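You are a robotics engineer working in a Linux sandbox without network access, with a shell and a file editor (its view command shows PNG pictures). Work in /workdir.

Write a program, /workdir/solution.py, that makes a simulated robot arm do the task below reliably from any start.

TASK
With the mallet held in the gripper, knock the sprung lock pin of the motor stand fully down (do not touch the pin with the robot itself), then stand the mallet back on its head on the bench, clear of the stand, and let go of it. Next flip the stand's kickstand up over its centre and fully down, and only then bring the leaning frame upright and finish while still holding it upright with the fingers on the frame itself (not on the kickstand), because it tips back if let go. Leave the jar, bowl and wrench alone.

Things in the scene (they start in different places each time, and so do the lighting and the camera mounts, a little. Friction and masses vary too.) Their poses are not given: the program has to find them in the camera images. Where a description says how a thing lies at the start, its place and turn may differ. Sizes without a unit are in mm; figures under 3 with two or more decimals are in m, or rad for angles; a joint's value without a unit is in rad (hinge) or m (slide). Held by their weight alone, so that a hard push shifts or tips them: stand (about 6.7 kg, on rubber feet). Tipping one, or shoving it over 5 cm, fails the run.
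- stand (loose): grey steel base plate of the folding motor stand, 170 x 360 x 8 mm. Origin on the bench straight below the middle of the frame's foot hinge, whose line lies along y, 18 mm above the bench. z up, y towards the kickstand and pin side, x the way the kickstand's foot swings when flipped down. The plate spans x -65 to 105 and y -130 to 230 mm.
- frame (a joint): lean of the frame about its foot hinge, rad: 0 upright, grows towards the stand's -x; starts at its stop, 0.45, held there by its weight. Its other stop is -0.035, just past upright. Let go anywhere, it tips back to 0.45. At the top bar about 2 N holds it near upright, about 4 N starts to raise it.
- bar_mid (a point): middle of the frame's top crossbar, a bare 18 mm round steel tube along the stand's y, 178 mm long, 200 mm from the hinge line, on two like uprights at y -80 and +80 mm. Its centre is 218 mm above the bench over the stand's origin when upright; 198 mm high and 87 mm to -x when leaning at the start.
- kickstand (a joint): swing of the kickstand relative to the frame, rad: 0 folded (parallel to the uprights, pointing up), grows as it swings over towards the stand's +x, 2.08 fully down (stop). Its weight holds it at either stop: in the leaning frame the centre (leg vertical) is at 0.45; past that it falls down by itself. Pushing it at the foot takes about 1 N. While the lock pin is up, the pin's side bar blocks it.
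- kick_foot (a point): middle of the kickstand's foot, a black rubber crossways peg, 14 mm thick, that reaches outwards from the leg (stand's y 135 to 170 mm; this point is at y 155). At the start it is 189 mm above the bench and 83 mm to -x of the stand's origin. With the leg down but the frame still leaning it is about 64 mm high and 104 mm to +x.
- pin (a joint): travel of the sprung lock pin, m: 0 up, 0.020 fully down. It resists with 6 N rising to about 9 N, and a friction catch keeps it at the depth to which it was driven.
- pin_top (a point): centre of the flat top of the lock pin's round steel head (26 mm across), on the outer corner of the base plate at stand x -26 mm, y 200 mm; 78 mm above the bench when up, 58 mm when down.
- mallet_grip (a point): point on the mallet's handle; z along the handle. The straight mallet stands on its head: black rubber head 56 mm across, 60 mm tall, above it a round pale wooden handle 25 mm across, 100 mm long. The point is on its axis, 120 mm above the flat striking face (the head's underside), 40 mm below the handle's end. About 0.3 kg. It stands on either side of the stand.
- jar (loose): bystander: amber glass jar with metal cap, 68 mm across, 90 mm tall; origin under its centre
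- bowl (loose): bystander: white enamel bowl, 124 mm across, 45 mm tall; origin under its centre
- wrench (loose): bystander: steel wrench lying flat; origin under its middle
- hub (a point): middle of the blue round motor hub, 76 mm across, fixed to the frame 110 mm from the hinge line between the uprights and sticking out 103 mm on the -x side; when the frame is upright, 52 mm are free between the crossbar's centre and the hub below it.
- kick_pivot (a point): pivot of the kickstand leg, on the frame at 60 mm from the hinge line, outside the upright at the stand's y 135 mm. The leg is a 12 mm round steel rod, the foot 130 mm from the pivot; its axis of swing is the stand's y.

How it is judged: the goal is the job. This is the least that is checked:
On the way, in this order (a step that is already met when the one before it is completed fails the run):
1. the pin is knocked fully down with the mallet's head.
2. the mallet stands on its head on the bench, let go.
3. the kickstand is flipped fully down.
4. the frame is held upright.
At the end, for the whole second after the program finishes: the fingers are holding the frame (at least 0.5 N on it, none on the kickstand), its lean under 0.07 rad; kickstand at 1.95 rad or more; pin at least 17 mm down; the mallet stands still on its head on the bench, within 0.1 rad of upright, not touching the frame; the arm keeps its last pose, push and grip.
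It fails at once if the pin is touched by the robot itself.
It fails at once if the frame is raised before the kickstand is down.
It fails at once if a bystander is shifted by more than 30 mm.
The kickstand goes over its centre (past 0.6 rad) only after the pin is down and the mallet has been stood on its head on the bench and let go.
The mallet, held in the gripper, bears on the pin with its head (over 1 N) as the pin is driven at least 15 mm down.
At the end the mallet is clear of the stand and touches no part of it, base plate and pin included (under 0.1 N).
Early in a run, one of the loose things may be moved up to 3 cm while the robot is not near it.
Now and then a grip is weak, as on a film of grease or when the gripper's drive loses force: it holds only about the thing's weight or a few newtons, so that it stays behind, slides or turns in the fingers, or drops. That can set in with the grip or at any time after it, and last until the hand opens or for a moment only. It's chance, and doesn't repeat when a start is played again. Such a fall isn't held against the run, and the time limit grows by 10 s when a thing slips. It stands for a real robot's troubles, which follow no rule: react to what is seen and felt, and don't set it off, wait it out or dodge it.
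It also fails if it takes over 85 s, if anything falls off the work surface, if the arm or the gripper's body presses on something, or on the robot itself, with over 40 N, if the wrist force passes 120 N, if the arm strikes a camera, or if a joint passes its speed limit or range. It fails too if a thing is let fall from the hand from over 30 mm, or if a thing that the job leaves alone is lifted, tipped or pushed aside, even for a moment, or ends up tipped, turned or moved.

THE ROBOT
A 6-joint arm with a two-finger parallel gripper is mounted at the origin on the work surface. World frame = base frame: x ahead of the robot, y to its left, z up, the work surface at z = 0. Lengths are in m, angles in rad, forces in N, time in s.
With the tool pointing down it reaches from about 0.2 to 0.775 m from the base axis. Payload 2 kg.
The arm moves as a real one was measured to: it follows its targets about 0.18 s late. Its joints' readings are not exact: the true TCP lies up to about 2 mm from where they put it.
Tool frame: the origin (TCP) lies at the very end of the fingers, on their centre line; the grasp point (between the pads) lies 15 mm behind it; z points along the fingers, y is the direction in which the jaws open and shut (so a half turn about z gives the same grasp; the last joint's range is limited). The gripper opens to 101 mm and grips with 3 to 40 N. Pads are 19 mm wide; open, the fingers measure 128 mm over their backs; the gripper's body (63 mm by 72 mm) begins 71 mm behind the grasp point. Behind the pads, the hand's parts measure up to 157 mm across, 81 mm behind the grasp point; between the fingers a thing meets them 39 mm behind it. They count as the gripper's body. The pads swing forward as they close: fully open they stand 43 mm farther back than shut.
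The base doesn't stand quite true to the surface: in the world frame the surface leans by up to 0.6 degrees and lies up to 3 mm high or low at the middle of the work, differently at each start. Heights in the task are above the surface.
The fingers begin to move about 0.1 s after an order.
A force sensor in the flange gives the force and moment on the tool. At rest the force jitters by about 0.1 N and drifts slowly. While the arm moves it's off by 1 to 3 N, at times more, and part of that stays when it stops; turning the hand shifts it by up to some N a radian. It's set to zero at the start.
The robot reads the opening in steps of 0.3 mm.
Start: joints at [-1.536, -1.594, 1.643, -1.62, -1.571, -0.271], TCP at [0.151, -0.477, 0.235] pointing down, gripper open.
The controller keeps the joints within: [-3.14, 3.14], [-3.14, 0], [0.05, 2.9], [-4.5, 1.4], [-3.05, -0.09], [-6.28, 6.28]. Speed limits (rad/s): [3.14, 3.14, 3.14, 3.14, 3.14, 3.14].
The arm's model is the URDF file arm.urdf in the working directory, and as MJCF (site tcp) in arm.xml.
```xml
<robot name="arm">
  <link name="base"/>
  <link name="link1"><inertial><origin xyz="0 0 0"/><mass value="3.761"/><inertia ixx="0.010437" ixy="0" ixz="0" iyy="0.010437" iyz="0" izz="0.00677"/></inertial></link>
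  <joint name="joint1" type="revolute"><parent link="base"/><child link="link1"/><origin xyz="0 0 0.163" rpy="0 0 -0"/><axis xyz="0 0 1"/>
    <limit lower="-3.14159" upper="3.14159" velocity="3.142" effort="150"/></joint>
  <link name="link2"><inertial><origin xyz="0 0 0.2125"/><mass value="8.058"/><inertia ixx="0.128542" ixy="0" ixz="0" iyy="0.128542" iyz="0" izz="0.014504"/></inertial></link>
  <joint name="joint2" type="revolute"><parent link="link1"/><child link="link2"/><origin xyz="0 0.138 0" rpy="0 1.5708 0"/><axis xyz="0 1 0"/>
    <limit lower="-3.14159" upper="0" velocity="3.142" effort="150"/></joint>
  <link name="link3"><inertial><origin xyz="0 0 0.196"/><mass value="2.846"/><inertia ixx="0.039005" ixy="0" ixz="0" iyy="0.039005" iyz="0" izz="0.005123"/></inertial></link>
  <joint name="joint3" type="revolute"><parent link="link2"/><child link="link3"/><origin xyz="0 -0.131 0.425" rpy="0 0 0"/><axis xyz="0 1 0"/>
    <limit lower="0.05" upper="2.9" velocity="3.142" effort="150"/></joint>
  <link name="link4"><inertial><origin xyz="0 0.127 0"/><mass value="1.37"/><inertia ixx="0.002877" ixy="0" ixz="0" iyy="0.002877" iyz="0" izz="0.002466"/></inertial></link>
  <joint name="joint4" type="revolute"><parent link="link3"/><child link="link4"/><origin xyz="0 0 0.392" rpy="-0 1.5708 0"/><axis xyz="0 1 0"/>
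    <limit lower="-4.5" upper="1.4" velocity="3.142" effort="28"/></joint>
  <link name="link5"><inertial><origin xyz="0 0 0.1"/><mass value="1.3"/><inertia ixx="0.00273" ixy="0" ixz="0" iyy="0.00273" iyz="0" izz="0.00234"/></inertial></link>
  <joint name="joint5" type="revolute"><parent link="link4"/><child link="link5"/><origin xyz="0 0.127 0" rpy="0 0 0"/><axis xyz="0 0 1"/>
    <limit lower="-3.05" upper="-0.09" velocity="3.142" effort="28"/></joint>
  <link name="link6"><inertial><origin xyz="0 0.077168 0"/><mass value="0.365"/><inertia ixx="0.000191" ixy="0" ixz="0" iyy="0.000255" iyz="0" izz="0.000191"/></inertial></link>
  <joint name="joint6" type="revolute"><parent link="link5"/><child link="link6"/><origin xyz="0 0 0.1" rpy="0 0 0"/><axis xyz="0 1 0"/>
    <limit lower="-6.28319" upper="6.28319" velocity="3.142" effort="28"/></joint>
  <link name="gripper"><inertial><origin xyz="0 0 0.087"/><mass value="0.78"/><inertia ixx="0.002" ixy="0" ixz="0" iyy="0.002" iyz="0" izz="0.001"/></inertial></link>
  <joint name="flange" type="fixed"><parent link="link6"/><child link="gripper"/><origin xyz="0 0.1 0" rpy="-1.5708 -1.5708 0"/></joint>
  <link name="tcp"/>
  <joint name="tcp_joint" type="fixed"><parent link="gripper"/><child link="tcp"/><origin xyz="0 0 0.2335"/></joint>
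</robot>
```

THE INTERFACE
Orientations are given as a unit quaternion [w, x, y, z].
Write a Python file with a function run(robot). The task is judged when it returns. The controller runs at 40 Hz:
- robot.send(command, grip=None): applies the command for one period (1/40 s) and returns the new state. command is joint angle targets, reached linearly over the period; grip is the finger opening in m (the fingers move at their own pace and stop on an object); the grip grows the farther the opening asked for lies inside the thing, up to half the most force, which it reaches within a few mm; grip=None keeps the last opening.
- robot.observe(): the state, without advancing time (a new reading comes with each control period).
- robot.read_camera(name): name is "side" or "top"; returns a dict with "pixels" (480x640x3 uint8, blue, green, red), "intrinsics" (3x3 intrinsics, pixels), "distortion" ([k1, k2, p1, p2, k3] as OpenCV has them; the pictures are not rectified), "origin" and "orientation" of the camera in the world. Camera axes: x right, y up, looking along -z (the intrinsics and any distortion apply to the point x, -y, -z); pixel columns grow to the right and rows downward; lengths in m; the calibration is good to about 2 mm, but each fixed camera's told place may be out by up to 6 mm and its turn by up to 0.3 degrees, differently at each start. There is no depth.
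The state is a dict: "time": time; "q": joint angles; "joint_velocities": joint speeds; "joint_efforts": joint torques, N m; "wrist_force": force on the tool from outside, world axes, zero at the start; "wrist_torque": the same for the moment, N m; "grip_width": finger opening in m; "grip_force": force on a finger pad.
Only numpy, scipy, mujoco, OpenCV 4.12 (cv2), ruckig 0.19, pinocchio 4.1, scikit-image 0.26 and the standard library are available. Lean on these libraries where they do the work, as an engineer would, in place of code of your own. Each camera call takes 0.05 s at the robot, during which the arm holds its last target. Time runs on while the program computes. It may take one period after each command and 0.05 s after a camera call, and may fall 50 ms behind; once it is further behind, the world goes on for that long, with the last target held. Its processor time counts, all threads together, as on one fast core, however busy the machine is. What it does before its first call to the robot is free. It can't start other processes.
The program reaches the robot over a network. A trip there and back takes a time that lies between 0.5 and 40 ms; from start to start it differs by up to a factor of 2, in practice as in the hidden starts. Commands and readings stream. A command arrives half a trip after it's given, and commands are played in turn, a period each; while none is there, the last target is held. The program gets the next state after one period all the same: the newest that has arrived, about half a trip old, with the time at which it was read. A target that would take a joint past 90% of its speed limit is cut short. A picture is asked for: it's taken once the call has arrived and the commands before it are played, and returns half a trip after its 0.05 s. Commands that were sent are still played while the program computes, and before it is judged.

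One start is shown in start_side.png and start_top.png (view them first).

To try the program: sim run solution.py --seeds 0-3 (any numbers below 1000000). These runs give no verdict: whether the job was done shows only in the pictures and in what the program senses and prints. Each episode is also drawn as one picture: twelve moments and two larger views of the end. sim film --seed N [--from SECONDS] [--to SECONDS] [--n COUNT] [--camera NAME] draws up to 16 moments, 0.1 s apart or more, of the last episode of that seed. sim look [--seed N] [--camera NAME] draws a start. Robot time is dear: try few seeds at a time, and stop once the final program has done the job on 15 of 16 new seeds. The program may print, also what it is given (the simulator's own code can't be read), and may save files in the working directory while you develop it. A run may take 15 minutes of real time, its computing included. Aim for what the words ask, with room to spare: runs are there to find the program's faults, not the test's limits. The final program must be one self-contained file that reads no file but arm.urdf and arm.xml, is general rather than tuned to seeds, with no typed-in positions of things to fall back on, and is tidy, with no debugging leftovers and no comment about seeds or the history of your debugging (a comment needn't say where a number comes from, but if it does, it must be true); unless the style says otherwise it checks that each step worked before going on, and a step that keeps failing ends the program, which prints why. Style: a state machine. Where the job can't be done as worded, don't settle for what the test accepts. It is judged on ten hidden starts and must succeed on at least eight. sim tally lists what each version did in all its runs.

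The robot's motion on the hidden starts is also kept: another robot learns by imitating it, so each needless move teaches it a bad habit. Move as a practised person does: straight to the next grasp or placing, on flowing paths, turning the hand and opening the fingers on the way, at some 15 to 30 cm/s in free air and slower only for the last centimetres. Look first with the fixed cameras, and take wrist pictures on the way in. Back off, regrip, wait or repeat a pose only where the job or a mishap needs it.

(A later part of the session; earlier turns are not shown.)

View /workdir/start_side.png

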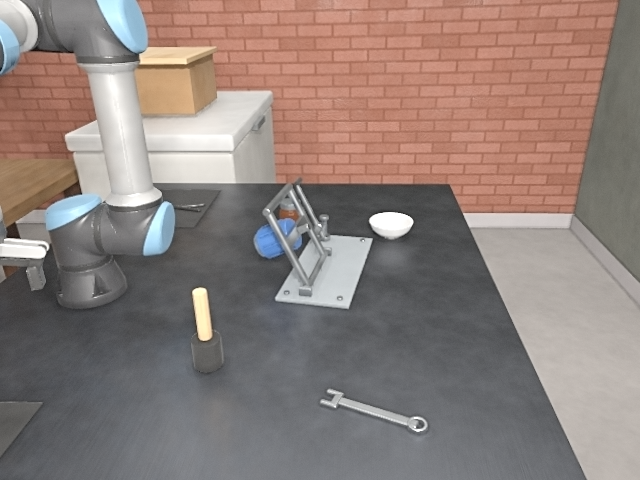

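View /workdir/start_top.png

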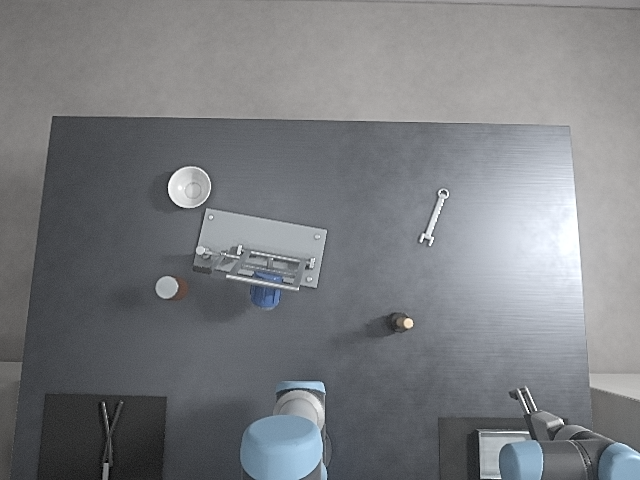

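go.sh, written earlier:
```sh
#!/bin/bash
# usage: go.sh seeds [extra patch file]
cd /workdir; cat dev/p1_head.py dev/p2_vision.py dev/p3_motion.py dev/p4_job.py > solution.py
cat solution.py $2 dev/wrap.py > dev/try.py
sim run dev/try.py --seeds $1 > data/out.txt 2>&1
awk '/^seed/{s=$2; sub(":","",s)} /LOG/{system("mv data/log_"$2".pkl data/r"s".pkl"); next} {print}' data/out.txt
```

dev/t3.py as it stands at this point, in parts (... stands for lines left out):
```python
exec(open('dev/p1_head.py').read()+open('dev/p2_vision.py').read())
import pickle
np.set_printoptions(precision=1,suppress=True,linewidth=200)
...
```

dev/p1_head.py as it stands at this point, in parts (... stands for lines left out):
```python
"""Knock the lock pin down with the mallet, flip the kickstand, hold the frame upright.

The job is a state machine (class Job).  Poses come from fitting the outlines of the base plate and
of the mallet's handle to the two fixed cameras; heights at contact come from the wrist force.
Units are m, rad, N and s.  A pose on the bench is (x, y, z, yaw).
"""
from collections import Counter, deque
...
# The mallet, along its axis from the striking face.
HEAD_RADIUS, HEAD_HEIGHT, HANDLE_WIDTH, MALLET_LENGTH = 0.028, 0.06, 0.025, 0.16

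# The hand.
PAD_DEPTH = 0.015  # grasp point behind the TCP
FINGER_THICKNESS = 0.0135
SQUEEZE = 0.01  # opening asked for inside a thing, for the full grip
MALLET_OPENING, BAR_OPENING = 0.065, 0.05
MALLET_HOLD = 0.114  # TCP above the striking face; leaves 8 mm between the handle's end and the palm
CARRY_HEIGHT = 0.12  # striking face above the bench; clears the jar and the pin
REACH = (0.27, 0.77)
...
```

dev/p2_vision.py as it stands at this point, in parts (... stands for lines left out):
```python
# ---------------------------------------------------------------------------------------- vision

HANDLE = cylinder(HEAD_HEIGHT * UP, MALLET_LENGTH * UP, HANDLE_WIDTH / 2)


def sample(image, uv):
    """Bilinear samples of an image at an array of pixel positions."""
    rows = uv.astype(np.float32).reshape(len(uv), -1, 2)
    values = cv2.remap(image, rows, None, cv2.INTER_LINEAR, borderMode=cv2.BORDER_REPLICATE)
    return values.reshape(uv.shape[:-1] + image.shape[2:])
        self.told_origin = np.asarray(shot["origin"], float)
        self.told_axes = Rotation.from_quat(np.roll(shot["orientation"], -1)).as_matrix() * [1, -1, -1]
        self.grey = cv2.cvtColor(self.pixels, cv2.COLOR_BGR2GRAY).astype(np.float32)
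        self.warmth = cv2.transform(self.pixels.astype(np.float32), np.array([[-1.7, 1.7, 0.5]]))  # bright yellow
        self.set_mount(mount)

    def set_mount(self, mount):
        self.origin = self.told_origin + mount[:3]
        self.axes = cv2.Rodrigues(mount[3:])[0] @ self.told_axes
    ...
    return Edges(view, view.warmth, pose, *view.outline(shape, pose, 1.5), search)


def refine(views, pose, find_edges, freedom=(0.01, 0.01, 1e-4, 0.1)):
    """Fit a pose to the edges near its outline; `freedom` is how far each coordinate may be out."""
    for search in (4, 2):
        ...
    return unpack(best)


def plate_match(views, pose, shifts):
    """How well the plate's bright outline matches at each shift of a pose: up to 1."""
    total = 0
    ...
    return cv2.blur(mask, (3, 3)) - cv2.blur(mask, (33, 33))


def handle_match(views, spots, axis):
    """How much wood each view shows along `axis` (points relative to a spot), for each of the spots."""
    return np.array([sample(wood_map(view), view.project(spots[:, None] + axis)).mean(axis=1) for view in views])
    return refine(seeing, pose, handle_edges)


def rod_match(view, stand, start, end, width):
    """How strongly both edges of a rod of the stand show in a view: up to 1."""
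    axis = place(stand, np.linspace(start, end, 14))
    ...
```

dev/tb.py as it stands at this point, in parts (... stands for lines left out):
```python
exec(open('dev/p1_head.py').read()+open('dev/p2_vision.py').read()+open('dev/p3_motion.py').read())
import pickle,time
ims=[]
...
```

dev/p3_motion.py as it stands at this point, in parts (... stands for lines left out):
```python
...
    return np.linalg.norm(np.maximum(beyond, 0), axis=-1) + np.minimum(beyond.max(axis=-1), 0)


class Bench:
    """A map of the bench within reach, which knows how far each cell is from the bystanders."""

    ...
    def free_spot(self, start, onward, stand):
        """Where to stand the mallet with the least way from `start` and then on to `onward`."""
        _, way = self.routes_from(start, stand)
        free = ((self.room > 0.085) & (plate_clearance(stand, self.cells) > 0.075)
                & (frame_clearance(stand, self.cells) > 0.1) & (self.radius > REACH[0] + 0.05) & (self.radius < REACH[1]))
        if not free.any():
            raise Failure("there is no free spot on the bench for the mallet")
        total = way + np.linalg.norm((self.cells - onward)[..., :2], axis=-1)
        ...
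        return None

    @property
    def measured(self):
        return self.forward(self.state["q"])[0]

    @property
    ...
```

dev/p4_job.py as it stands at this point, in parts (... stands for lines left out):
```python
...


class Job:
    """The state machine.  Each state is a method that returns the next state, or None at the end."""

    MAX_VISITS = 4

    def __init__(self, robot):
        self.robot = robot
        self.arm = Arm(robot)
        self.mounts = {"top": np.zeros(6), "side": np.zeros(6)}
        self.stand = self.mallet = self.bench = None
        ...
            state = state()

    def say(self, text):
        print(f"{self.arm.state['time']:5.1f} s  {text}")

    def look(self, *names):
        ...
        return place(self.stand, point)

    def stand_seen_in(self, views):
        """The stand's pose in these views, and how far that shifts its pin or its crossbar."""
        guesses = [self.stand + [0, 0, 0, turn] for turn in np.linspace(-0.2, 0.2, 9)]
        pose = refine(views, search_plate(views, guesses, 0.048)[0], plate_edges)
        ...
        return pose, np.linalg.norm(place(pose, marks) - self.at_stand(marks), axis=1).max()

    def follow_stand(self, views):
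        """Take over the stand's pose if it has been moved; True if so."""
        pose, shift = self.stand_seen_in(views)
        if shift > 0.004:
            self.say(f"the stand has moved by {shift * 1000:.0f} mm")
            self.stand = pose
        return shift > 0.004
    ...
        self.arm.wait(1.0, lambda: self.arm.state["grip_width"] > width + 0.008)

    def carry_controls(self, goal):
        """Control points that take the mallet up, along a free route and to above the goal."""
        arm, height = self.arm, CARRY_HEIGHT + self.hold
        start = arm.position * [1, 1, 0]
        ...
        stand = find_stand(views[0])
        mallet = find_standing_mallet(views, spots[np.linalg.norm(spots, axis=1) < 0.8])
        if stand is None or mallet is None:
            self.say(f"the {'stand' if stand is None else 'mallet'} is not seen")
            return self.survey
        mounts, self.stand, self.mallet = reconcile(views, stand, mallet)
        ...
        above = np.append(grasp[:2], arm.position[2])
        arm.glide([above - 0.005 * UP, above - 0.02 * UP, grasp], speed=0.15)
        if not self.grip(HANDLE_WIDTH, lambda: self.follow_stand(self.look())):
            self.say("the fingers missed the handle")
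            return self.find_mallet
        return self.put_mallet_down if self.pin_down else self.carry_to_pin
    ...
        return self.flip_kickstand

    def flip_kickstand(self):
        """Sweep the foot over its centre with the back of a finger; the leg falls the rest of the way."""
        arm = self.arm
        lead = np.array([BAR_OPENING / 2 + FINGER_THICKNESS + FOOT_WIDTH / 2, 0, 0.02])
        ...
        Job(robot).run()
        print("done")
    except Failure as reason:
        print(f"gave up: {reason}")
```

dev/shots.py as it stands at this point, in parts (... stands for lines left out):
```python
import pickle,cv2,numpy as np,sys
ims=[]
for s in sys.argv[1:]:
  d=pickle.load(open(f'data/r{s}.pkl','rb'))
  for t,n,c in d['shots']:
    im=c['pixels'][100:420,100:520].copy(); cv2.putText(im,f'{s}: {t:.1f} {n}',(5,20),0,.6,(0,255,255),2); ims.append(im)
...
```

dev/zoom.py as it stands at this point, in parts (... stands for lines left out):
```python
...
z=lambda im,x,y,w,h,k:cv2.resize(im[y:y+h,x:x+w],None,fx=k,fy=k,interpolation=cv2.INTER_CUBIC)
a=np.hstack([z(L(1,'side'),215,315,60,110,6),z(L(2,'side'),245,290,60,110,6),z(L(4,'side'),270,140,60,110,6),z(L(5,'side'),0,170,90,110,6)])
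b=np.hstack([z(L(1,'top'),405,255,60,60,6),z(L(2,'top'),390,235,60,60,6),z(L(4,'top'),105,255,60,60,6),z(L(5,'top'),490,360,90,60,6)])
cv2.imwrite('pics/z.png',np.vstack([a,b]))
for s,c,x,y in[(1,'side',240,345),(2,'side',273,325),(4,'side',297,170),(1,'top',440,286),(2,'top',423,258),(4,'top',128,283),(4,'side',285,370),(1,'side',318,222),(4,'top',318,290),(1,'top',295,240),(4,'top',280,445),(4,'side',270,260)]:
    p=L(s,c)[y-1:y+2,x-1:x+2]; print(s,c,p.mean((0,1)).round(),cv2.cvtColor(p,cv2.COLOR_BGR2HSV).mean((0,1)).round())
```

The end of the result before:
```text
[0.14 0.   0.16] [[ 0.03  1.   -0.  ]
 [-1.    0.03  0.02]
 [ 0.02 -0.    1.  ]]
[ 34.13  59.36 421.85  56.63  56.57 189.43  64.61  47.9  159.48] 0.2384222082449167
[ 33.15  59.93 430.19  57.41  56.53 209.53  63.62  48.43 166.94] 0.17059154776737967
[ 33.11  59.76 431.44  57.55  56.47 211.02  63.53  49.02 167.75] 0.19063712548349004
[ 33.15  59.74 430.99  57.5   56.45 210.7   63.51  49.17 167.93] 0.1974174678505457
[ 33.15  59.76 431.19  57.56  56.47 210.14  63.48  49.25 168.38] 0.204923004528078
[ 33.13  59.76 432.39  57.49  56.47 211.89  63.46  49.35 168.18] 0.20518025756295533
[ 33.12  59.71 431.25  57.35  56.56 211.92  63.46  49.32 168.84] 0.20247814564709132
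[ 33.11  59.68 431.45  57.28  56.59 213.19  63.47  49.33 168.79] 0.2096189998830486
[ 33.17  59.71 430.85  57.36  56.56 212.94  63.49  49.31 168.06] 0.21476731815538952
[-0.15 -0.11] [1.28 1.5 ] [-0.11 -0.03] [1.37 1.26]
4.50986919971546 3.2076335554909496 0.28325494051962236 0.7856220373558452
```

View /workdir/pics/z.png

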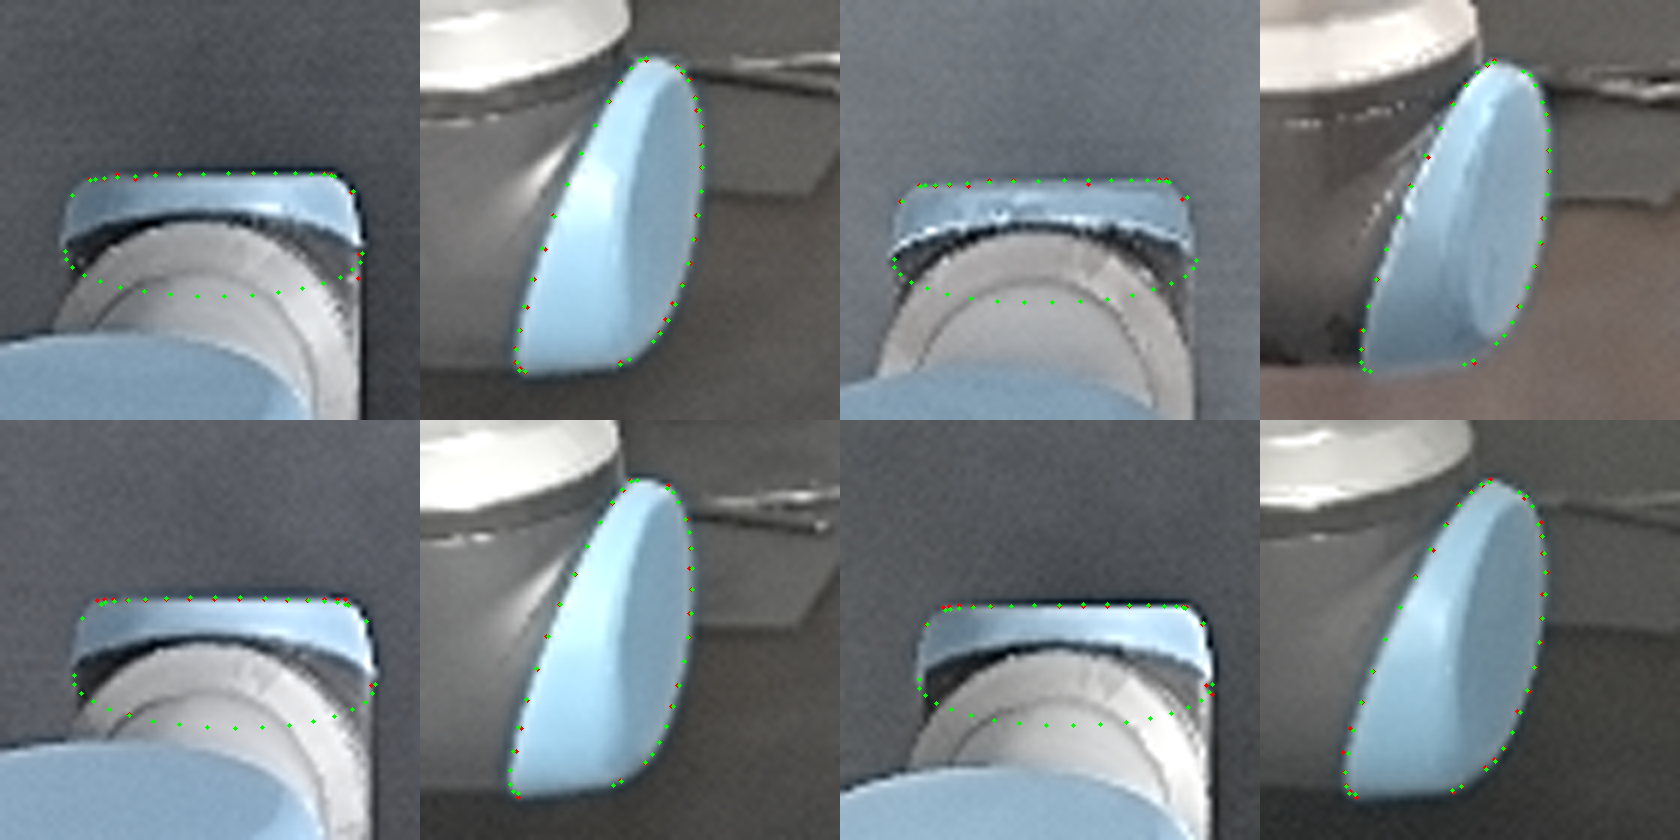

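```bash
cd /workdir; python - <<'E'
p='dev/p1_head.py'; s=open(p).read()
s=s.replace('''Poses come from fitting the outlines of the base plate and
of the mallet's handle to the two fixed cameras; heights at contact come from the wrist force.''','''Poses come from fitting the outlines of the base plate and
of the mallet's handle to the two fixed cameras, whose mounts are first corrected on the arm's own
shoulder cap.  Heights at contact come from the wrist force.''')
s=s.replace('''# The hand.
''','''# The arm's blue shoulder cap in the frame of link2, measured in camera pictures:
# three rims, each as (place along the joint's axis, radius, slant).
CAP_RIMS = [(0.0332, 0.0597, 0.431), (0.0574, 0.0566, 0.213), (0.0635, 0.0493, 0.168)]

# The hand.
''')
s=s.replace("0.065, 0.05\n","0.065, 0.048\n").replace("MALLET_HOLD = 0.114  # TCP above the striking face; leaves 8 mm","MALLET_HOLD = 0.117  # TCP above the striking face; leaves 11 mm")
s=s.replace("SQUEEZE = 0.01  # opening asked for inside a thing, for the full grip\n","SQUEEZE = 0.01  # opening asked for inside a thing, for the full grip\nFIRM_GRIP = 12.0  # a pad force below this is a weak grip\n")
open(p,'w').write(s)

p='dev/p2_vision.py'; s=open(p).read()
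s=s.replace('''HANDLE_WIDTH / 2)

''','''HANDLE_WIDTH / 2)
# A mallet on its side, with its origin under the middle of the handle and its head towards -x.
LYING_HANDLE = cylinder([-0.05, 0, HEAD_RADIUS], [0.05, 0, HEAD_RADIUS], HANDLE_WIDTH / 2)
LYING_HEAD = cylinder([-0.05 - HEAD_HEIGHT, 0, HEAD_RADIUS], [-0.05, 0, HEAD_RADIUS], HEAD_RADIUS)

''',1)
s=s.replace('''        self.warmth = cv2.transform(self.pixels.astype(np.float32), np.array([[-1.7, 1.7, 0.5]]))  # bright yellow
''','''        self.warmth = self.blend(-1.7, 1.7, 0.5)
''')
s=s.replace('''    def set_mount(self, mount):''','''    def blend(self, blue, green, red):
        return cv2.transform(self.pixels.astype(np.float32), np.array([[blue, green, red]]))

    def set_mount(self, mount):''')
a=s.index("def refine("); b=s.index("def plate_match(")
s=s[:a]+'''def refine(views, pose, find_edges, freedom=(0.02, 0.02, 1e-4, 0.1)):
    """Fit a pose to the edges near its outline; `freedom` is how far each coordinate may be out."""
    for search in (4, 2):
        edges, guess = [find_edges(view, pose, search) for view in views], pose

        def misfit(change):
            return np.concatenate([e.misfit(guess + change * freedom) for e in edges] + [change])

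        pose = guess + least_squares(misfit, np.zeros(4), method="lm", xtol=1e-2, ftol=1e-3).x * freedom
    return pose


def cap_edges(view, cap):
    """The outline of the arm's shoulder cap, given as points in the world."""
    blueness = view.blend(2.0, 0.0, -1.5)

    def find_edges(_, pose, search):
        return Edges(view, blueness, pose, *view.outline(cap, pose, 2), search)

    return find_edges(view, refine([view], np.zeros(4), find_edges, (0.005, 0.005, 0.005, 1e-4)), 2)


def reconcile(views, cap, stand, mallet):
    """Correct the camera mounts so that both views agree with each other and with the arm.

    Returns the mounts and the poses of the stand and the mallet.
    """
    edges = [(cap_edges(view, cap), plate_edges(view, refine([view], stand, plate_edges), 2),
              handle_edges(view, refine([view], mallet, handle_edges), 2)) for view in views]
    spread = np.concatenate([[0.003] * 3 + [0.0025] * 3] * len(views) + [[0.05, 0.05, 0.003, 0.1]] * 2)

    def unpack(x):
        x = x * spread
        return x[:-8].reshape(-1, 6), stand + x[-8:-4], mallet + x[-4:] * [1, 1, 1, 0]

    def misfit(x):
        mounts, *poses = unpack(x)
        parts = [x]
        for view, mount, found in zip(views, mounts, edges):
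            view.set_mount(mount)
            parts += [e.misfit(pose) for e, pose in zip(found, [np.zeros(4), *poses])]
        return np.concatenate(parts)

    best = least_squares(misfit, np.zeros(len(spread)), method="lm", xtol=1e-3, ftol=1e-3).x
    mounts, stand_pose, mallet_pose = unpack(best)
    for view, mount in zip(views, mounts):
        view.set_mount(mount)
    return mounts, stand_pose, mallet_pose


'''+s[b:]
a=s.index("def handle_match("); b=s.index("def rod_match(")
s=s[:a]+'''def outline_match(views, pose, shifts):
    """How well the outline of the standing mallet's handle matches at each shift of a pose: up to 1."""
    total = 0
    for view in views:
        points, normals = view.outline(HANDLE, pose, 2)
        steps = view.step(view.warmth, place(pose, points) + shifts[:, None], normals, 1.2)
        total += np.clip(steps / 100, -1, 1).mean(axis=1)
    return total / len(views)


def find_standing_mallet(views, spots, views_needed=1):
    """The pose of a mallet that enough views show standing near one of the spots, or None."""
    axis = np.outer(np.linspace(HEAD_HEIGHT, MALLET_LENGTH, 7), UP)
    wood = np.array([sample(wood_map(view), view.project(spots[:, None] + axis)).mean(axis=1) for view in views])
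    best = wood.sum(axis=0).argmax()
    seeing = [view for view, share in zip(views, wood[:, best]) if share > 0.25]
    if len(seeing) < views_needed:
        return None
    pose = np.append(spots[best], 0)
    shifts = grid(np.linspace(-0.012, 0.012, 13), np.linspace(-0.036, 0.036, 25)).reshape(-1, 3)
    matches = outline_match(seeing, pose, shifts)
    if matches.max() < 0.3:
        return None
    return refine(seeing, pose + np.append(shifts[matches.argmax()], 0), handle_edges)


def find_lying_mallet(views, spots):
    """The pose of a mallet on its side near one of the spots, or None.  The first view is from above."""
    woods = [wood_map(view) for view in views]
    spots = spots[np.argsort(-sample(woods[0], views[0].project(spots[:, None] + HEAD_RADIUS * UP))[:, 0])[:300]]
    axis = np.linspace([-0.048, 0, HEAD_RADIUS], [0.048, 0, HEAD_RADIUS], 9)
    yaws = np.arange(0, np.pi, 0.08)
    points = (spots[:, None, None] + [place([0, 0, 0, yaw], axis) for yaw in yaws]).reshape(-1, len(axis), 3)
    wood = np.array([sample(image, view.project(points)).mean(axis=1) for view, image in zip(views, woods)])
    best = (2 * wood[0] + wood[1:].sum(axis=0)).argmax()
    if wood[0, best] < 0.4:
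        return None
    seeing = [view for view, share in zip(views, wood[:, best]) if share > 0.3]
    pose = refine(seeing, np.append(spots[best // len(yaws)], yaws[best % len(yaws)]),
                  lambda view, guess, search: handle_edges(view, guess, search, LYING_HANDLE), (0.02, 0.02, 0.003, 0.2))

    def head_match(guess):
        total = 0
        for view in views:
            rim, normals = view.outline(LYING_HEAD, guess, 2)
            steps = view.step(view.grey, place(guess, rim), normals, 1.5)
            total += np.clip(np.maximum(-steps, 0.5 * steps), 0, 20).mean()
        return total

    return max(pose, pose + [0, 0, 0, np.pi], key=head_match)


'''+s[b:]
s=s.rstrip()+'''


def leg_match(views, stand, kick):
    """How clearly any view shows the kickstand's leg at this swing, with the frame leaning."""
    ends = on_leg(kick, 0.03, LEG_Y), on_leg(kick, 0.12, LEG_Y)
    return max(rod_match(view, stand, *ends, LEG_WIDTH) for view in views)


def seen_lean(view, stand):
    """The lean at which the frame's uprights best match the view."""
    def match(lean):
        return sum(rod_match(view, stand, on_frame(lean, 0.04, y), on_frame(lean, 0.19, y), BAR_WIDTH)
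                   for y in (-UPRIGHT_Y, UPRIGHT_Y))

    return max(np.arange(-0.04, LEAN_AT_REST + 0.02, 0.01), key=match)


'''
open(p,'w').write(s)

p='dev/p3_motion.py'; s=open(p).read()
s=s.replace('''        free = ((self.room > 0.085) & (plate_clearance(stand, self.cells) > 0.075)
                & (frame_clearance(stand, self.cells) > 0.1) & (self.radius > REACH[0] + 0.05) & (self.radius < REACH[1]))
''','''        free = (self.room > 0.085) & clear_of_stand(stand, self.cells, 0.045)
        free &= (self.radius > REACH[0] + 0.05) & (self.radius < REACH[1] - 0.03)
        free &= (self.cells - stand[:3]) @ heading(stand[3]) < 0.03
''')
s=s.replace('''class Bench:''','''def clear_of_stand(stand, points, margin):
    """Whether a mallet standing there keeps a margin from the stand and from where the kickstand lands."""
    landing = distance_to_segment(points, *place(stand, [[0.12, LEG_Y, 0], [0.12, 0.175, 0]]))
    room = np.minimum(np.minimum(plate_clearance(stand, points), frame_clearance(stand, points)), landing)
    return room > HEAD_RADIUS + margin


class Bench:''')
s=s.replace('''    @property
    def measured''','''    def shoulder_cap(self):
        """Points round the rims of the shoulder cap, in the world."""
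        self.forward(self.state["q"])
        link, a = self.data.body("link2"), np.linspace(0, 2 * np.pi, 32, endpoint=False)
        rims = [np.column_stack([r * np.cos(a), y + slant * r * np.sin(a), r * np.sin(a)]) for y, r, slant in CAP_RIMS]
        return np.concatenate(rims) @ link.xmat.reshape(3, 3).T + link.xpos

    def blocks_sight(self, position, eye, target):
        """Whether the arm, with its TCP at `position`, would come near the line from eye to target."""
        joints = self.inverse(position, self.rotation, self.joints)
        if joints is None:
            return True
        tcp, _ = self.forward(joints)
        bones = np.vstack([self.data.xpos[2:], tcp])
        points = np.linspace(bones[:-1], bones[1:], 8).reshape(-1, 3)
        return np.linalg.norm(np.cross(points - eye, unit(target - eye)), axis=1).min() < 0.14

    @property
    def measured''')
open(p,'w').write(s)
E
cat > dev/p4_job.py <<'E'
# ------------------------------------------------------------------------------------------- job


class Job:
    """The state machine.  Each state is a method that returns the next state, or None at the end.

    survey > reach_for_mallet > grip_mallet > carry_to_pin > knock_pin > put_mallet_down
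           > flip_kickstand > grip_frame > raise_frame > hold_frame

    A slip or a miss leads to regrip_on_pin, find_mallet, pick_up_fallen_mallet or regrip_frame.
    """

    MAX_VISITS = 4

    def __init__(self, robot):
        self.robot = robot
        self.arm = Arm(robot)
        self.home = self.arm.position
        self.mounts = {"top": np.zeros(6), "side": np.zeros(6)}
        self.eyes = {}
        self.bench = None
        self.stand = self.mallet = None
        self.side_error = np.zeros(4)  # what the side camera alone adds to the mallet's pose
        self.hold = MALLET_HOLD  # TCP above the striking face of the mallet in the hand
        self.pin_down = False
        self.lean = LEAN_AT_REST  # the lean that the hand is placed for

    def run(self):
        state, visits = self.survey, Counter()
        while state is not None:
            visits[state.__name__] += 1
            if visits[state.__name__] > self.MAX_VISITS:
                raise Failure(f"{state.__name__} did not work in {self.MAX_VISITS} tries")
            self.say(state.__name__)
            state = state()

    def say(self, text):
        print(f"{self.arm.state['time']:5.1f} s  {text}")

    # Seeing.

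    def look(self, *names):
        return [View(self.robot.read_camera(name), self.mounts[name]) for name in names or self.mounts]

    def at_stand(self, point):
        return place(self.stand, point)

    def stand_seen_in(self, views):
        """The stand's pose in these views, and how far that shifts its pin or its crossbar."""
        guesses = [self.stand + [0, 0, 0, turn] for turn in np.linspace(-0.2, 0.2, 9)]
        pose = refine(views, search_plate(views, guesses, 0.048)[0], plate_edges)
        here, there = (plate_match(views, p, np.zeros((1, 3)))[0] for p in (self.stand, pose))
        if there < max(here + 0.03, 0.4):
            return self.stand, 0.0
        marks = [PIN_TOP, on_frame(LEAN_AT_REST, BAR_REACH, 0)]
        return pose, np.linalg.norm(place(pose, marks) - self.at_stand(marks), axis=1).max()

    def follow_stand(self, views):
        """Take over the stand's pose if it has been moved; True if so."""
        pose, shift = self.stand_seen_in(views)
        if shift > 0.004:
            self.say(f"the stand has moved by {shift * 1000:.0f} mm")
            self.stand = pose
        return shift > 0.004

    def mallet_near(self, views, point, span):
        steps = np.arange(-span, span, 0.005)
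        return find_standing_mallet(views, grid(steps, steps).reshape(-1, 3) + point)

    def note_mallet(self, pose, side):
        """Keep the standing mallet's pose, so that later the side camera alone can tell a shift."""
        self.mallet = pose
        alone = self.mallet_near([side], pose[:3], 0.02)
        self.side_error = np.zeros(4) if alone is None else np.clip(alone - pose, -0.012, 0.012)

    # Gripping.

    def holds(self, width):
        return abs(self.arm.state["grip_width"] - width) < 0.004

    def grips_firmly(self, width):
        return self.holds(width) and self.arm.state["grip_force"] > FIRM_GRIP

    def mallet_gone(self):
        return self.arm.state["grip_width"] < HANDLE_WIDTH - 0.004

    def grip(self, width, meanwhile=lambda: None):
        """Close on a thing of this width; True if the grip is firm."""
        self.arm.opening = width - SQUEEZE
        self.arm.step()
        meanwhile()
        return self.arm.wait(0.9, lambda: self.grips_firmly(width))

    def open_to(self, opening, enough):
        """Open the fingers, and wait only until they are wide enough."""
        self.arm.opening = opening
        if not self.arm.wait(1.5, lambda: self.arm.state["grip_width"] > enough):
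            raise Failure("the fingers do not open")

    # Ways.

    def travel_controls(self, goal):
        """Control points that take the empty hand over everything on the bench and down to the goal."""
        start = self.arm.position
        if np.linalg.norm((goal - start)[:2]) < 0.05:
            return [np.append(goal[:2], max(start[2], goal[2])), goal]
        middle = (start + goal) / 2 * [1, 1, 0]
        middle = middle * max(1, 0.36 / np.linalg.norm(middle)) + 0.29 * UP
        rise = [np.append(start[:2], 0.28)] if start[2] < 0.23 else []
        return [*rise, middle, np.append(goal[:2], 0.28), goal]

    def carry_controls(self, goal):
        """Control points that take the mallet up, along a free route and to above the goal."""
        start, height = self.arm.position, CARRY_HEIGHT + self.hold
        rise = [start + (height - start[2]) * share * UP for share in (0.55, 1.05)]
        route = self.bench.route(start, goal, self.stand) + height * UP
        return [*rise, *route, np.append(goal[:2], height + 0.01)]

    def bar_grasp(self, lean):
        return self.at_stand(on_frame(lean, BAR_REACH, 0)) - PAD_DEPTH * UP

    # States of the plain run.

    def survey(self):
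        views = self.look()
        spots = grid(np.arange(0.15, 0.8, 0.006), np.arange(-0.6, 0.6, 0.006)).reshape(-1, 3)
        stand = find_stand(views[0])
        mallet = find_standing_mallet(views, spots[np.linalg.norm(spots, axis=1) < 0.8])
        if stand is None or mallet is None:
            self.say(f"the {'stand' if stand is None else 'mallet'} is not seen")
            return self.survey
        mounts, self.stand, mallet = reconcile(views, self.arm.shoulder_cap(), stand, mallet)
        self.mounts = dict(zip(self.mounts, mounts))
        self.eyes = {name: view.origin for name, view in zip(self.mounts, views)}
        self.note_mallet(mallet, views[1])
        self.bench = Bench(views[0], self.stand, mallet)
        return self.reach_for_mallet

    def reach_for_mallet(self):
        """The jaws go along the side camera's line of sight, the least certain direction, if there is room."""
        arm = self.arm
        above = self.mallet[:3] + (MALLET_LENGTH + 0.03) * UP
        sight = above - self.eyes["side"]
        jaws = [heading(np.arctan2(sight[1], sight[0]) + turn) for turn in (0, -0.4, 0.4, -0.8, 0.8, -1.2, 1.2, 1.57)]
        room = [frame_clearance(self.stand, above + np.outer([-0.055, 0.055], j)).min() for j in jaws]
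        arm.opening = MALLET_OPENING
        arm.glide(self.travel_controls(above), arm.pointing_down(jaws[np.argmax(np.minimum(room, 0.04))]),
                  end_speed=NEAR_SPEED)
        return self.grip_mallet

    def grip_mallet(self):
        arm = self.arm
        seen = self.mallet_near(self.look("side"), self.mallet[:3], 0.045)
        if seen is None:
            seen = self.mallet_near(self.look("top"), self.mallet[:3], 0.045)
        else:
            seen = seen - self.side_error
        if seen is None:
            return self.find_mallet
        shift = (seen - self.mallet)[:2]
        if np.linalg.norm(shift * [1, 0.4]) > 0.0025:
            self.say(f"the mallet has moved by {np.linalg.norm(shift) * 1000:.0f} mm")
            self.mallet, arm.speed = seen, 0.0
        self.hold = MALLET_HOLD
        grasp = self.mallet[:3] + self.hold * UP
        above, zero = np.append(grasp[:2], arm.position[2]), arm.usual_force[2]
        if not arm.glide([above - 0.005 * UP, above - 0.02 * UP, grasp], speed=0.15,
                         abort=lambda: arm.force[2] - zero > 8):
            self.say("the fingers met something on the way down")
            return self.find_mallet
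        if not self.grip(HANDLE_WIDTH, lambda: self.follow_stand(self.look())):
            if not self.holds(HANDLE_WIDTH):
                self.say("the fingers missed the handle")
                return self.find_mallet
            self.say("the grip is weak")
            self.open_to(0.045, 0.04)
            if not self.grip(HANDLE_WIDTH):
                return self.find_mallet
        return self.put_mallet_down if self.pin_down else self.carry_to_pin

    def carry_to_pin(self):
        arm = self.arm
        pin = self.at_stand(PIN_TOP)
        controls = self.carry_controls(pin) + [pin + (self.hold + 0.025) * UP]
        if not arm.glide(controls, arm.pointing_down(heading(self.stand[3] + np.pi / 2)), end_speed=NEAR_SPEED,
                         turning=(0.2, 0.85), abort=self.mallet_gone):
            self.say("the mallet slipped out")
            return self.find_mallet
        if self.stand_seen_in(self.look("side"))[1] > 0.008 and self.follow_stand(self.look()):
            arm.speed = 0.0
            arm.glide([np.append(self.at_stand(PIN_TOP)[:2], arm.position[2])])
        return self.knock_pin

    def knock_pin(self):
        """One downward stroke that meets the pin at speed and eases off as the pin nears its stop."""
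        arm = self.arm
        stop = self.at_stand(PIN_TOP)[2] - PIN_TRAVEL
        zero, met, push = arm.usual_force[2], None, 0.0
        bottom = stop + self.hold
        while push < 17 and arm.position[2] > stop + MALLET_HOLD - 0.025:
            speed = np.clip(8 * (arm.position[2] - bottom - 0.002), FEEL_SPEED, NEAR_SPEED)
            arm.step(arm.position - speed * DT * UP)
            if self.mallet_gone():
                self.say("the mallet slipped out")
                return self.find_mallet
            push = arm.force[2] - zero
            if push < 3:
                met, bottom = None, stop + self.hold
            elif met is None:
                met = arm.measured[2]
                bottom = met - PIN_TRAVEL
        arm.halt()
        hold = arm.position[2] - stop
        travel = 0.0 if met is None else met - arm.position[2]
        if push < 17 or (travel < 0.014 and hold > self.hold + 0.004):
            self.say("the pin was not felt to reach its stop")
            arm.glide([arm.position + 0.05 * UP])
            self.follow_stand(self.look())
            return self.carry_to_pin
        self.say(f"the pin is at its stop after {travel * 1000:.0f} mm under load")
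        self.pin_down, self.hold = True, hold
        if abs(hold - MALLET_HOLD) > 0.007 or not self.grips_firmly(HANDLE_WIDTH):
            self.say("the handle slides in the fingers")
            return self.regrip_on_pin
        return self.put_mallet_down

    def put_mallet_down(self):
        arm = self.arm
        onward = self.at_stand(on_leg(0, LEG_LENGTH, FOOT_Y) if self.pin_down else PIN_TOP)
        spot = self.bench.free_spot(arm.position, onward, self.stand) + self.stand[2] * UP
        controls = self.carry_controls(spot) + [spot + (self.hold + height) * UP for height in (0.06, 0.006)]
        zero = arm.usual_force[2]
        arm.glide(controls, arm.pointing_down(heading(self.stand[3])), end_speed=0.02, turning=(0.15, 0.85),
                  abort=lambda: self.mallet_gone() or (arm.position[2] < self.hold + 0.05 and arm.force[2] - zero > 8))
        zero = min(zero, arm.usual_force[2])
        while arm.force[2] - zero < 5 and arm.position[2] > spot[2] + MALLET_HOLD - 0.015 and not self.mallet_gone():
            arm.step(arm.position - 0.02 * DT * UP)
        if self.mallet_gone():
            self.say("the mallet slipped out")
            return self.find_mallet
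        arm.halt()
        self.open_to(BAR_OPENING, HANDLE_WIDTH + 0.004)
        if not self.pin_down:
            return self.find_mallet
        views = self.look()
        seen = self.mallet_near(views, spot, 0.02)
        if seen is None or not clear_of_stand(self.stand, seen[:3], 0.01):
            self.say("the mallet is not seen standing clear of the stand")
            return self.find_mallet
        self.mallet = seen
        self.follow_stand(views)
        return self.flip_kickstand

    def flip_kickstand(self):
        """Sweep the foot over its centre with the back of a finger; the leg falls the rest of the way."""
        arm, forward = self.arm, heading(self.stand[3])
        lead = np.array([BAR_OPENING / 2 + FINGER_THICKNESS + FOOT_WIDTH / 2, 0, 0.02])
        sweep = [self.at_stand(on_leg(kick, LEG_LENGTH, FOOT_Y) - lead) for kick in (0, 0.3, 0.6, 0.85)]
        behind = sweep[0] - 0.018 * forward
        swing = arm.position - forward * max(0, (arm.position - behind) @ forward)
        if arm.position[2] < MALLET_LENGTH:
            controls = [np.append(arm.position[:2], 0.17), np.append(arm.position[:2], 0.2), np.append(swing[:2], 0.195)]
        else:
            controls = self.travel_controls(behind - 0.02 * forward)[:-1]
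        arm.opening = BAR_OPENING
        arm.glide([*controls, behind - 0.02 * forward + 0.005 * UP, behind], arm.pointing_down(forward),
                  end_speed=NEAR_SPEED)
        zero = arm.usual_force @ forward
        if not arm.glide(sweep, speed=0.12, end_speed=NEAR_SPEED,
                         abort=lambda: arm.state["grip_force"] > 1.5 and zero - arm.force @ forward > 3.5):
            self.say("the kickstand is blocked")
            arm.halt()
            arm.glide([behind, behind + 0.07 * UP])
            self.pin_down = False
            return self.find_mallet
        return self.grip_frame

    def grip_frame(self):
        """The hand aims a little towards upright, so that closing never forces the frame against its stop."""
        arm = self.arm
        self.lean = LEAN_AT_REST - 0.015
        grasp = self.bar_grasp(self.lean)
        arm.glide([arm.position + 0.015 * heading(self.stand[3]) + 0.03 * UP, self.at_stand([-0.04, 0.09, 0.255]),
                   grasp + 0.08 * UP, grasp + 0.04 * UP], end_speed=NEAR_SPEED)
        if not self.kickstand_is_down():
            self.say("the kickstand is not seen down")
            return self.flip_kickstand
        arm.glide([grasp], speed=0.15)
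        if self.grip(BAR_WIDTH):
            return self.raise_frame
        return self.regrip_frame

    def kickstand_is_down(self):
        for names in (["side"], ["top", "side"]):
            views = self.look(*names)
            down, folded = (leg_match(views, self.stand, kick) for kick in (KICK_DOWN, 0))
            if down > 0.55 or down > folded + 0.15:
                return True
            self.arm.speed = 0.0
            self.arm.wait(0.3)
        return False

    def raise_frame(self):
        arm, forward = self.arm, heading(self.stand[3])
        zero = arm.force @ forward
        leans = np.linspace(self.lean, 0.0, 6)[1:]
        if not arm.glide([self.bar_grasp(lean) for lean in leans], speed=0.12,
                         abort=lambda: zero - arm.force @ forward > 15):
            self.say("the frame resists")
            arm.halt()
        self.lean = 0.0
        return self.hold_frame

    def hold_frame(self):
        arm = self.arm
        arm.wait(0.25)
        lean = seen_lean(self.look("side")[0], self.stand)
        arm.step()
        if not self.grips_firmly(BAR_WIDTH):
            return self.regrip_frame
        self.say(f"the frame is held at a lean of {lean:.2f} rad")
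        if lean > 0.05:
            self.lean = 0.0
            arm.glide([arm.position + self.bar_grasp(0.015) - self.bar_grasp(lean)], speed=0.04)
            return self.hold_frame
        return None

    # States after a mishap.

    def regrip_on_pin(self):
        """The mallet rests on the pin while the fingers take a fresh hold of it."""
        arm = self.arm
        self.open_to(0.04, 0.03)
        arm.glide([arm.position + (MALLET_HOLD - self.hold) * UP], speed=NEAR_SPEED)
        self.hold = MALLET_HOLD
        return self.put_mallet_down if self.grip(HANDLE_WIDTH) else self.find_mallet

    def regrip_frame(self):
        """While the crossbar is between the fingers it rests on one of them, and they close again."""
        arm = self.arm
        if arm.state["grip_width"] > BAR_WIDTH - 0.004:
            self.say("the grip on the frame is weak")
            self.open_to(0.035, 0.03)
            if not self.grip(BAR_WIDTH):
                return self.regrip_frame
            return self.raise_frame if self.lean > 0 else self.hold_frame
        self.say("the fingers are not on the crossbar")
        arm.glide([np.append(arm.position[:2], 0.25)])
        self.open_to(BAR_OPENING, BAR_OPENING - 0.005)
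        self.follow_stand(self.look())
        return self.grip_frame

    def find_mallet(self):
        """Look for the mallet where it was last, and failing that all over, with the arm out of the way."""
        arm = self.arm
        lost_at = arm.measured * [1, 1, 0]
        if arm.speed > 0:
            arm.halt()
        self.open_to(MALLET_OPENING, 0.04)
        if arm.position[2] < MALLET_LENGTH + 0.03:
            arm.glide([np.append(arm.position[:2], MALLET_LENGTH + 0.035)])
        arm.wait(0.2)
        seen = self.mallet_near(self.look("side"), self.mallet[:3], 0.02)
        if seen is not None and np.linalg.norm((seen - self.side_error - self.mallet)[:2]) < 0.012:
            return self.reach_for_mallet

        for share in np.linspace(0, 1, 11):
            aside = np.append((arm.position + share * (self.home - arm.position))[:2], 0.27)
            if np.linalg.norm(aside[:2]) > REACH[0] and not arm.blocks_sight(aside, self.eyes["top"], lost_at):
                break
        arm.glide(self.travel_controls(aside))
        arm.wait(0.2)
        views = self.look()
        self.follow_stand(views)
        spots = grid(np.arange(0.15, 0.8, 0.006), np.arange(-0.6, 0.6, 0.006)).reshape(-1, 3)
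        spots[:, 2] = self.stand[2] + PLATE[0, 2] * (plate_clearance(self.stand, spots) < 0)
        on_pin = self.at_stand(PIN_TOP) - PIN_TRAVEL * self.pin_down * UP
        on_pin = on_pin + grid(*[np.linspace(-0.012, 0.012, 5)] * 2).reshape(-1, 3)
        seen = find_standing_mallet(views, np.concatenate([spots, on_pin]), views_needed=2)
        if seen is not None:
            self.note_mallet(seen, views[1])
            if self.pin_down and clear_of_stand(self.stand, seen[:3], 0.015):
                return self.flip_kickstand
            return self.reach_for_mallet
        seen = find_lying_mallet(views, spots)
        if seen is not None:
            self.mallet = seen
            return self.pick_up_fallen_mallet
        self.say("the mallet is not seen")
        arm.glide(self.travel_controls(self.home))
        return self.find_mallet

    def pick_up_fallen_mallet(self):
        """Pinch the handle lightly near its end and lift, so that the head swings down under it."""
        arm, along, across = self.arm, heading(self.mallet[3]), heading(self.mallet[3] + np.pi / 2)
        pinch = 0.135  # from the striking face
        grasp = place(self.mallet, [pinch - 0.11, 0, HEAD_RADIUS - PAD_DEPTH])
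        fingers = grasp + np.outer([-0.04, 0, 0.04], across)
        if (frame_clearance(self.stand, fingers).min() < 0.03
                or np.linalg.norm((fingers - self.at_stand(PIN_TOP))[:, :2], axis=1).min() < 0.04
                or min(self.bench.room[self.bench.cell(finger)] for finger in fingers) < 0.015):
            raise Failure("the fallen mallet lies too close to other things to be picked up")
        arm.opening = BAR_OPENING
        arm.glide(self.travel_controls(grasp + 0.1 * UP), arm.pointing_down(across), end_speed=NEAR_SPEED)
        zero = arm.usual_force[2]
        if not arm.glide([grasp], speed=0.1, abort=lambda: arm.force[2] - zero > 8) or not self.grip(HANDLE_WIDTH):
            return self.find_mallet
        arm.opening = arm.state["grip_width"] - 0.002

        def keep_light_grip():
            arm.opening += 1e-5 * np.clip(arm.state["grip_force"] - 6, -6, 6)
            return self.mallet_gone()

        arm.wait(0.3, keep_light_grip)
        top = grasp - 0.08 * along + (pinch - HEAD_RADIUS + 0.015) * UP
        if not arm.glide([grasp + 0.08 * UP, top], speed=0.1, abort=keep_light_grip) or not self.grip(HANDLE_WIDTH):
            return self.find_mallet
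        self.hold = pinch - PAD_DEPTH + 0.006
        return self.put_mallet_down


def run(robot):
    try:
        Job(robot).run()
        print("done")
    except Failure as reason:
        print(f"gave up: {reason}")
E
cat > dev/an.py <<'E'
exec(''.join(open(f'dev/{p}.py').read() for p in('p1_head','p2_vision','p3_motion')))
import pickle,sys
np.set_printoptions(precision=1,suppress=True,linewidth=200)
m=mujoco.MjModel.from_xml_path('arm.xml'); D=mujoco.MjData(m)
def fk(q): D.qpos[:]=q; mujoco.mj_kinematics(m,D); return D.site_xpos[0].copy()
ims=[]
for s in sys.argv[1:]:
    d=pickle.load(open(f'data/r{s}.pkl','rb')); st=d['stand']; R=d['rows']; T=np.array([r[2]['time'] for r in R]); P=np.array([fk(r[2]['q']) for r in R])
    g=np.array([r[1] for r in R]); rel=[i for i in range(1,len(g)) if g[i]==BAR_OPENING and g[i-1]<.02]
    off=place([0,0,0,-st[3]],d['mallet'][:3]-P[rel[-1]+4])[:2]*1e3 if rel else None
    V=[(t,View(c,d['mounts'][n])) for t,n,c in d['shots'] if n=='side']
    legs=[(round(float(leg_match([v],st,KICK_DOWN)),2),round(float(leg_match([v],st,0)),2)) for t,v in V[-4:-2]]
    top=View(d['shots'][-2][2],d['mounts']['top'])
    print(s,'yaw %.0f'%(st[3]*57.3),'release off',off,'leg(down,folded) before/after',legs,'lean %.2f'%seen_lean(V[-1][1],st),'endF',R[-1][2]['wrist_force'],'grip %.1f'%R[-1][2]['grip_force'],'mallet clear %.0f'%((plate_clearance(st,d['mallet'][:3])-HEAD_RADIUS)*1e3))
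    row=[]
    for v in(V[-3][1],V[-1][1]):
        x,y=(v.project(place(st,[0,.08,.11]))-[80,85]).astype(int); row.append(cv2.resize(v.pixels[y:y+170,x:x+160],None,fx=1.5,fy=1.5,interpolation=cv2.INTER_CUBIC))
    row.append(cv2.resize(top.pixels[110:380,100:520],(397,255),interpolation=cv2.INTER_AREA)); im=np.hstack(row); cv2.putText(im,s,(4,20),0,.7,(0,255,255),2); ims.append(im)
if len(ims)%2: ims.append(0*ims[0])
cv2.imwrite('pics/z.png',np.vstack([np.hstack(ims[i:i+2]) for i in range(0,len(ims),2)]))
E
dev/go.sh 0-3; python dev/an.py 0 1 2 3
```

View /workdir/pics/z.png

```text
seed 0: ran (21.71 s, 0.09 s of it while the program computed)
  peaks (forces smoothed over 0.04 s; joint_speed as a share of its limit): {'wrist_N': 22.0, 'joint_speed': 0.64}
  printed:
      0.0 s  survey
      0.0 s  reach_for_mallet
      4.0 s  grip_mallet
      4.0 s  the mallet has moved by 16 mm
      5.4 s  carry_to_pin
      5.9 s  the mallet slipped out
      5.9 s  find_mallet
      7.0 s  reach_for_mallet
      7.5 s  grip_mallet
      8.7 s  carry_to_pin
     11.1 s  knock_pin
     12.3 s  the pin is at its stop after 19 mm under load
     12.3 s  put_mallet_down
     14.6 s  flip_kickstand
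     16.9 s  grip_frame
     19.0 s  raise_frame
     20.0 s  hold_frame
     20.3 s  the frame is held at a lean of 0.01 rad
    done
seed 1: ran (18.99 s, 0.1 s of it while the program computed)
  peaks (forces smoothed over 0.04 s; joint_speed as a share of its limit): {'wrist_N': 33.93, 'joint_speed': 0.7}
  printed:
      0.0 s  survey
      0.0 s  reach_for_mallet
      1.9 s  grip_mallet
      3.1 s  carry_to_pin
      6.6 s  knock_pin
      7.8 s  the pin is at its stop after 18 mm under load
      7.8 s  put_mallet_down
     10.0 s  flip_kickstand
     12.3 s  grip_frame
     14.4 s  raise_frame
     14.7 s  the frame resists
     14.7 s  hold_frame
     15.1 s  the frame is held at a lean of 0.42 rad
     17.2 s  hold_frame
     17.6 s  the frame is held at a lean of 0.02 rad
    done
seed 2: ran (21.22 s, 0.1 s of it while the program computed)
  peaks (forces smoothed over 0.04 s; joint_speed as a share of its limit): {'wrist_N': 20.74, 'joint_speed': 0.67}
  printed:
      0.0 s  survey
      0.0 s  reach_for_mallet
      2.1 s  grip_mallet
      2.9 s  the stand has moved by 29 mm
      3.3 s  carry_to_pin
      3.9 s  the mallet slipped out
      3.9 s  find_mallet
      5.0 s  reach_for_mallet
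      5.3 s  grip_mallet
      6.5 s  carry_to_pin
      9.7 s  knock_pin
     10.8 s  the pin is at its stop after 18 mm under load
     10.8 s  put_mallet_down
     13.3 s  flip_kickstand
     16.4 s  grip_frame
     18.4 s  raise_frame
     19.4 s  hold_frame
     19.8 s  the frame is held at a lean of 0.01 rad
    done
seed 3: ran (18.17 s, 0.1 s of it while the program computed)
  peaks (forces smoothed over 0.04 s; joint_speed as a share of its limit): {'wrist_N': 22.99, 'joint_speed': 0.59}
  printed:
      0.0 s  survey
      0.0 s  reach_for_mallet
      4.0 s  grip_mallet
      4.0 s  the mallet has moved by 20 mm
      5.3 s  carry_to_pin
      7.6 s  knock_pin
      8.7 s  the pin is at its stop after 18 mm under load
      8.7 s  put_mallet_down
     11.0 s  flip_kickstand
     13.3 s  grip_frame
     15.4 s  raise_frame
     16.4 s  hold_frame
     16.8 s  the frame is held at a lean of 0.01 rad
    done
seed 0 drawn, picture: /workdir/pics/film_30_0.png
seed 1 drawn, picture: /workdir/pics/film_30_1.png
seed 2 drawn, picture: /workdir/pics/film_30_2.png
seed 3 drawn, picture: /workdir/pics/film_30_3.png
4 run
0 yaw -5 release off [-1.4 -2.8] leg(down,folded) before/after [(0.24, 0.79), (0.95, 0.26)] lean 0.00 endF [-10.4 -16.1   3.8] grip 18.1 mallet clear 49
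1 yaw -5 release off [-1.   1.1] leg(down,folded) before/after [(1.0, 0.44), (1.0, 0.33)] lean 0.01 endF [-8.3 11.1 -5.3] grip 19.2 mallet clear 54
2 yaw 3 release off [-1.6  5.1] leg(down,folded) before/after [(0.25, 0.66), (0.98, 0.29)] lean -0.01 endF [-4.1 -1.4  4.1] grip 17.7 mallet clear 150
3 yaw -19 release off [-1.7 -1.8] leg(down,folded) before/after [(0.27, 0.93), (0.7, 0.1)] lean 0.01 endF [-6.9 -1.3  2.4] grip 17.6 mallet clear 49
```

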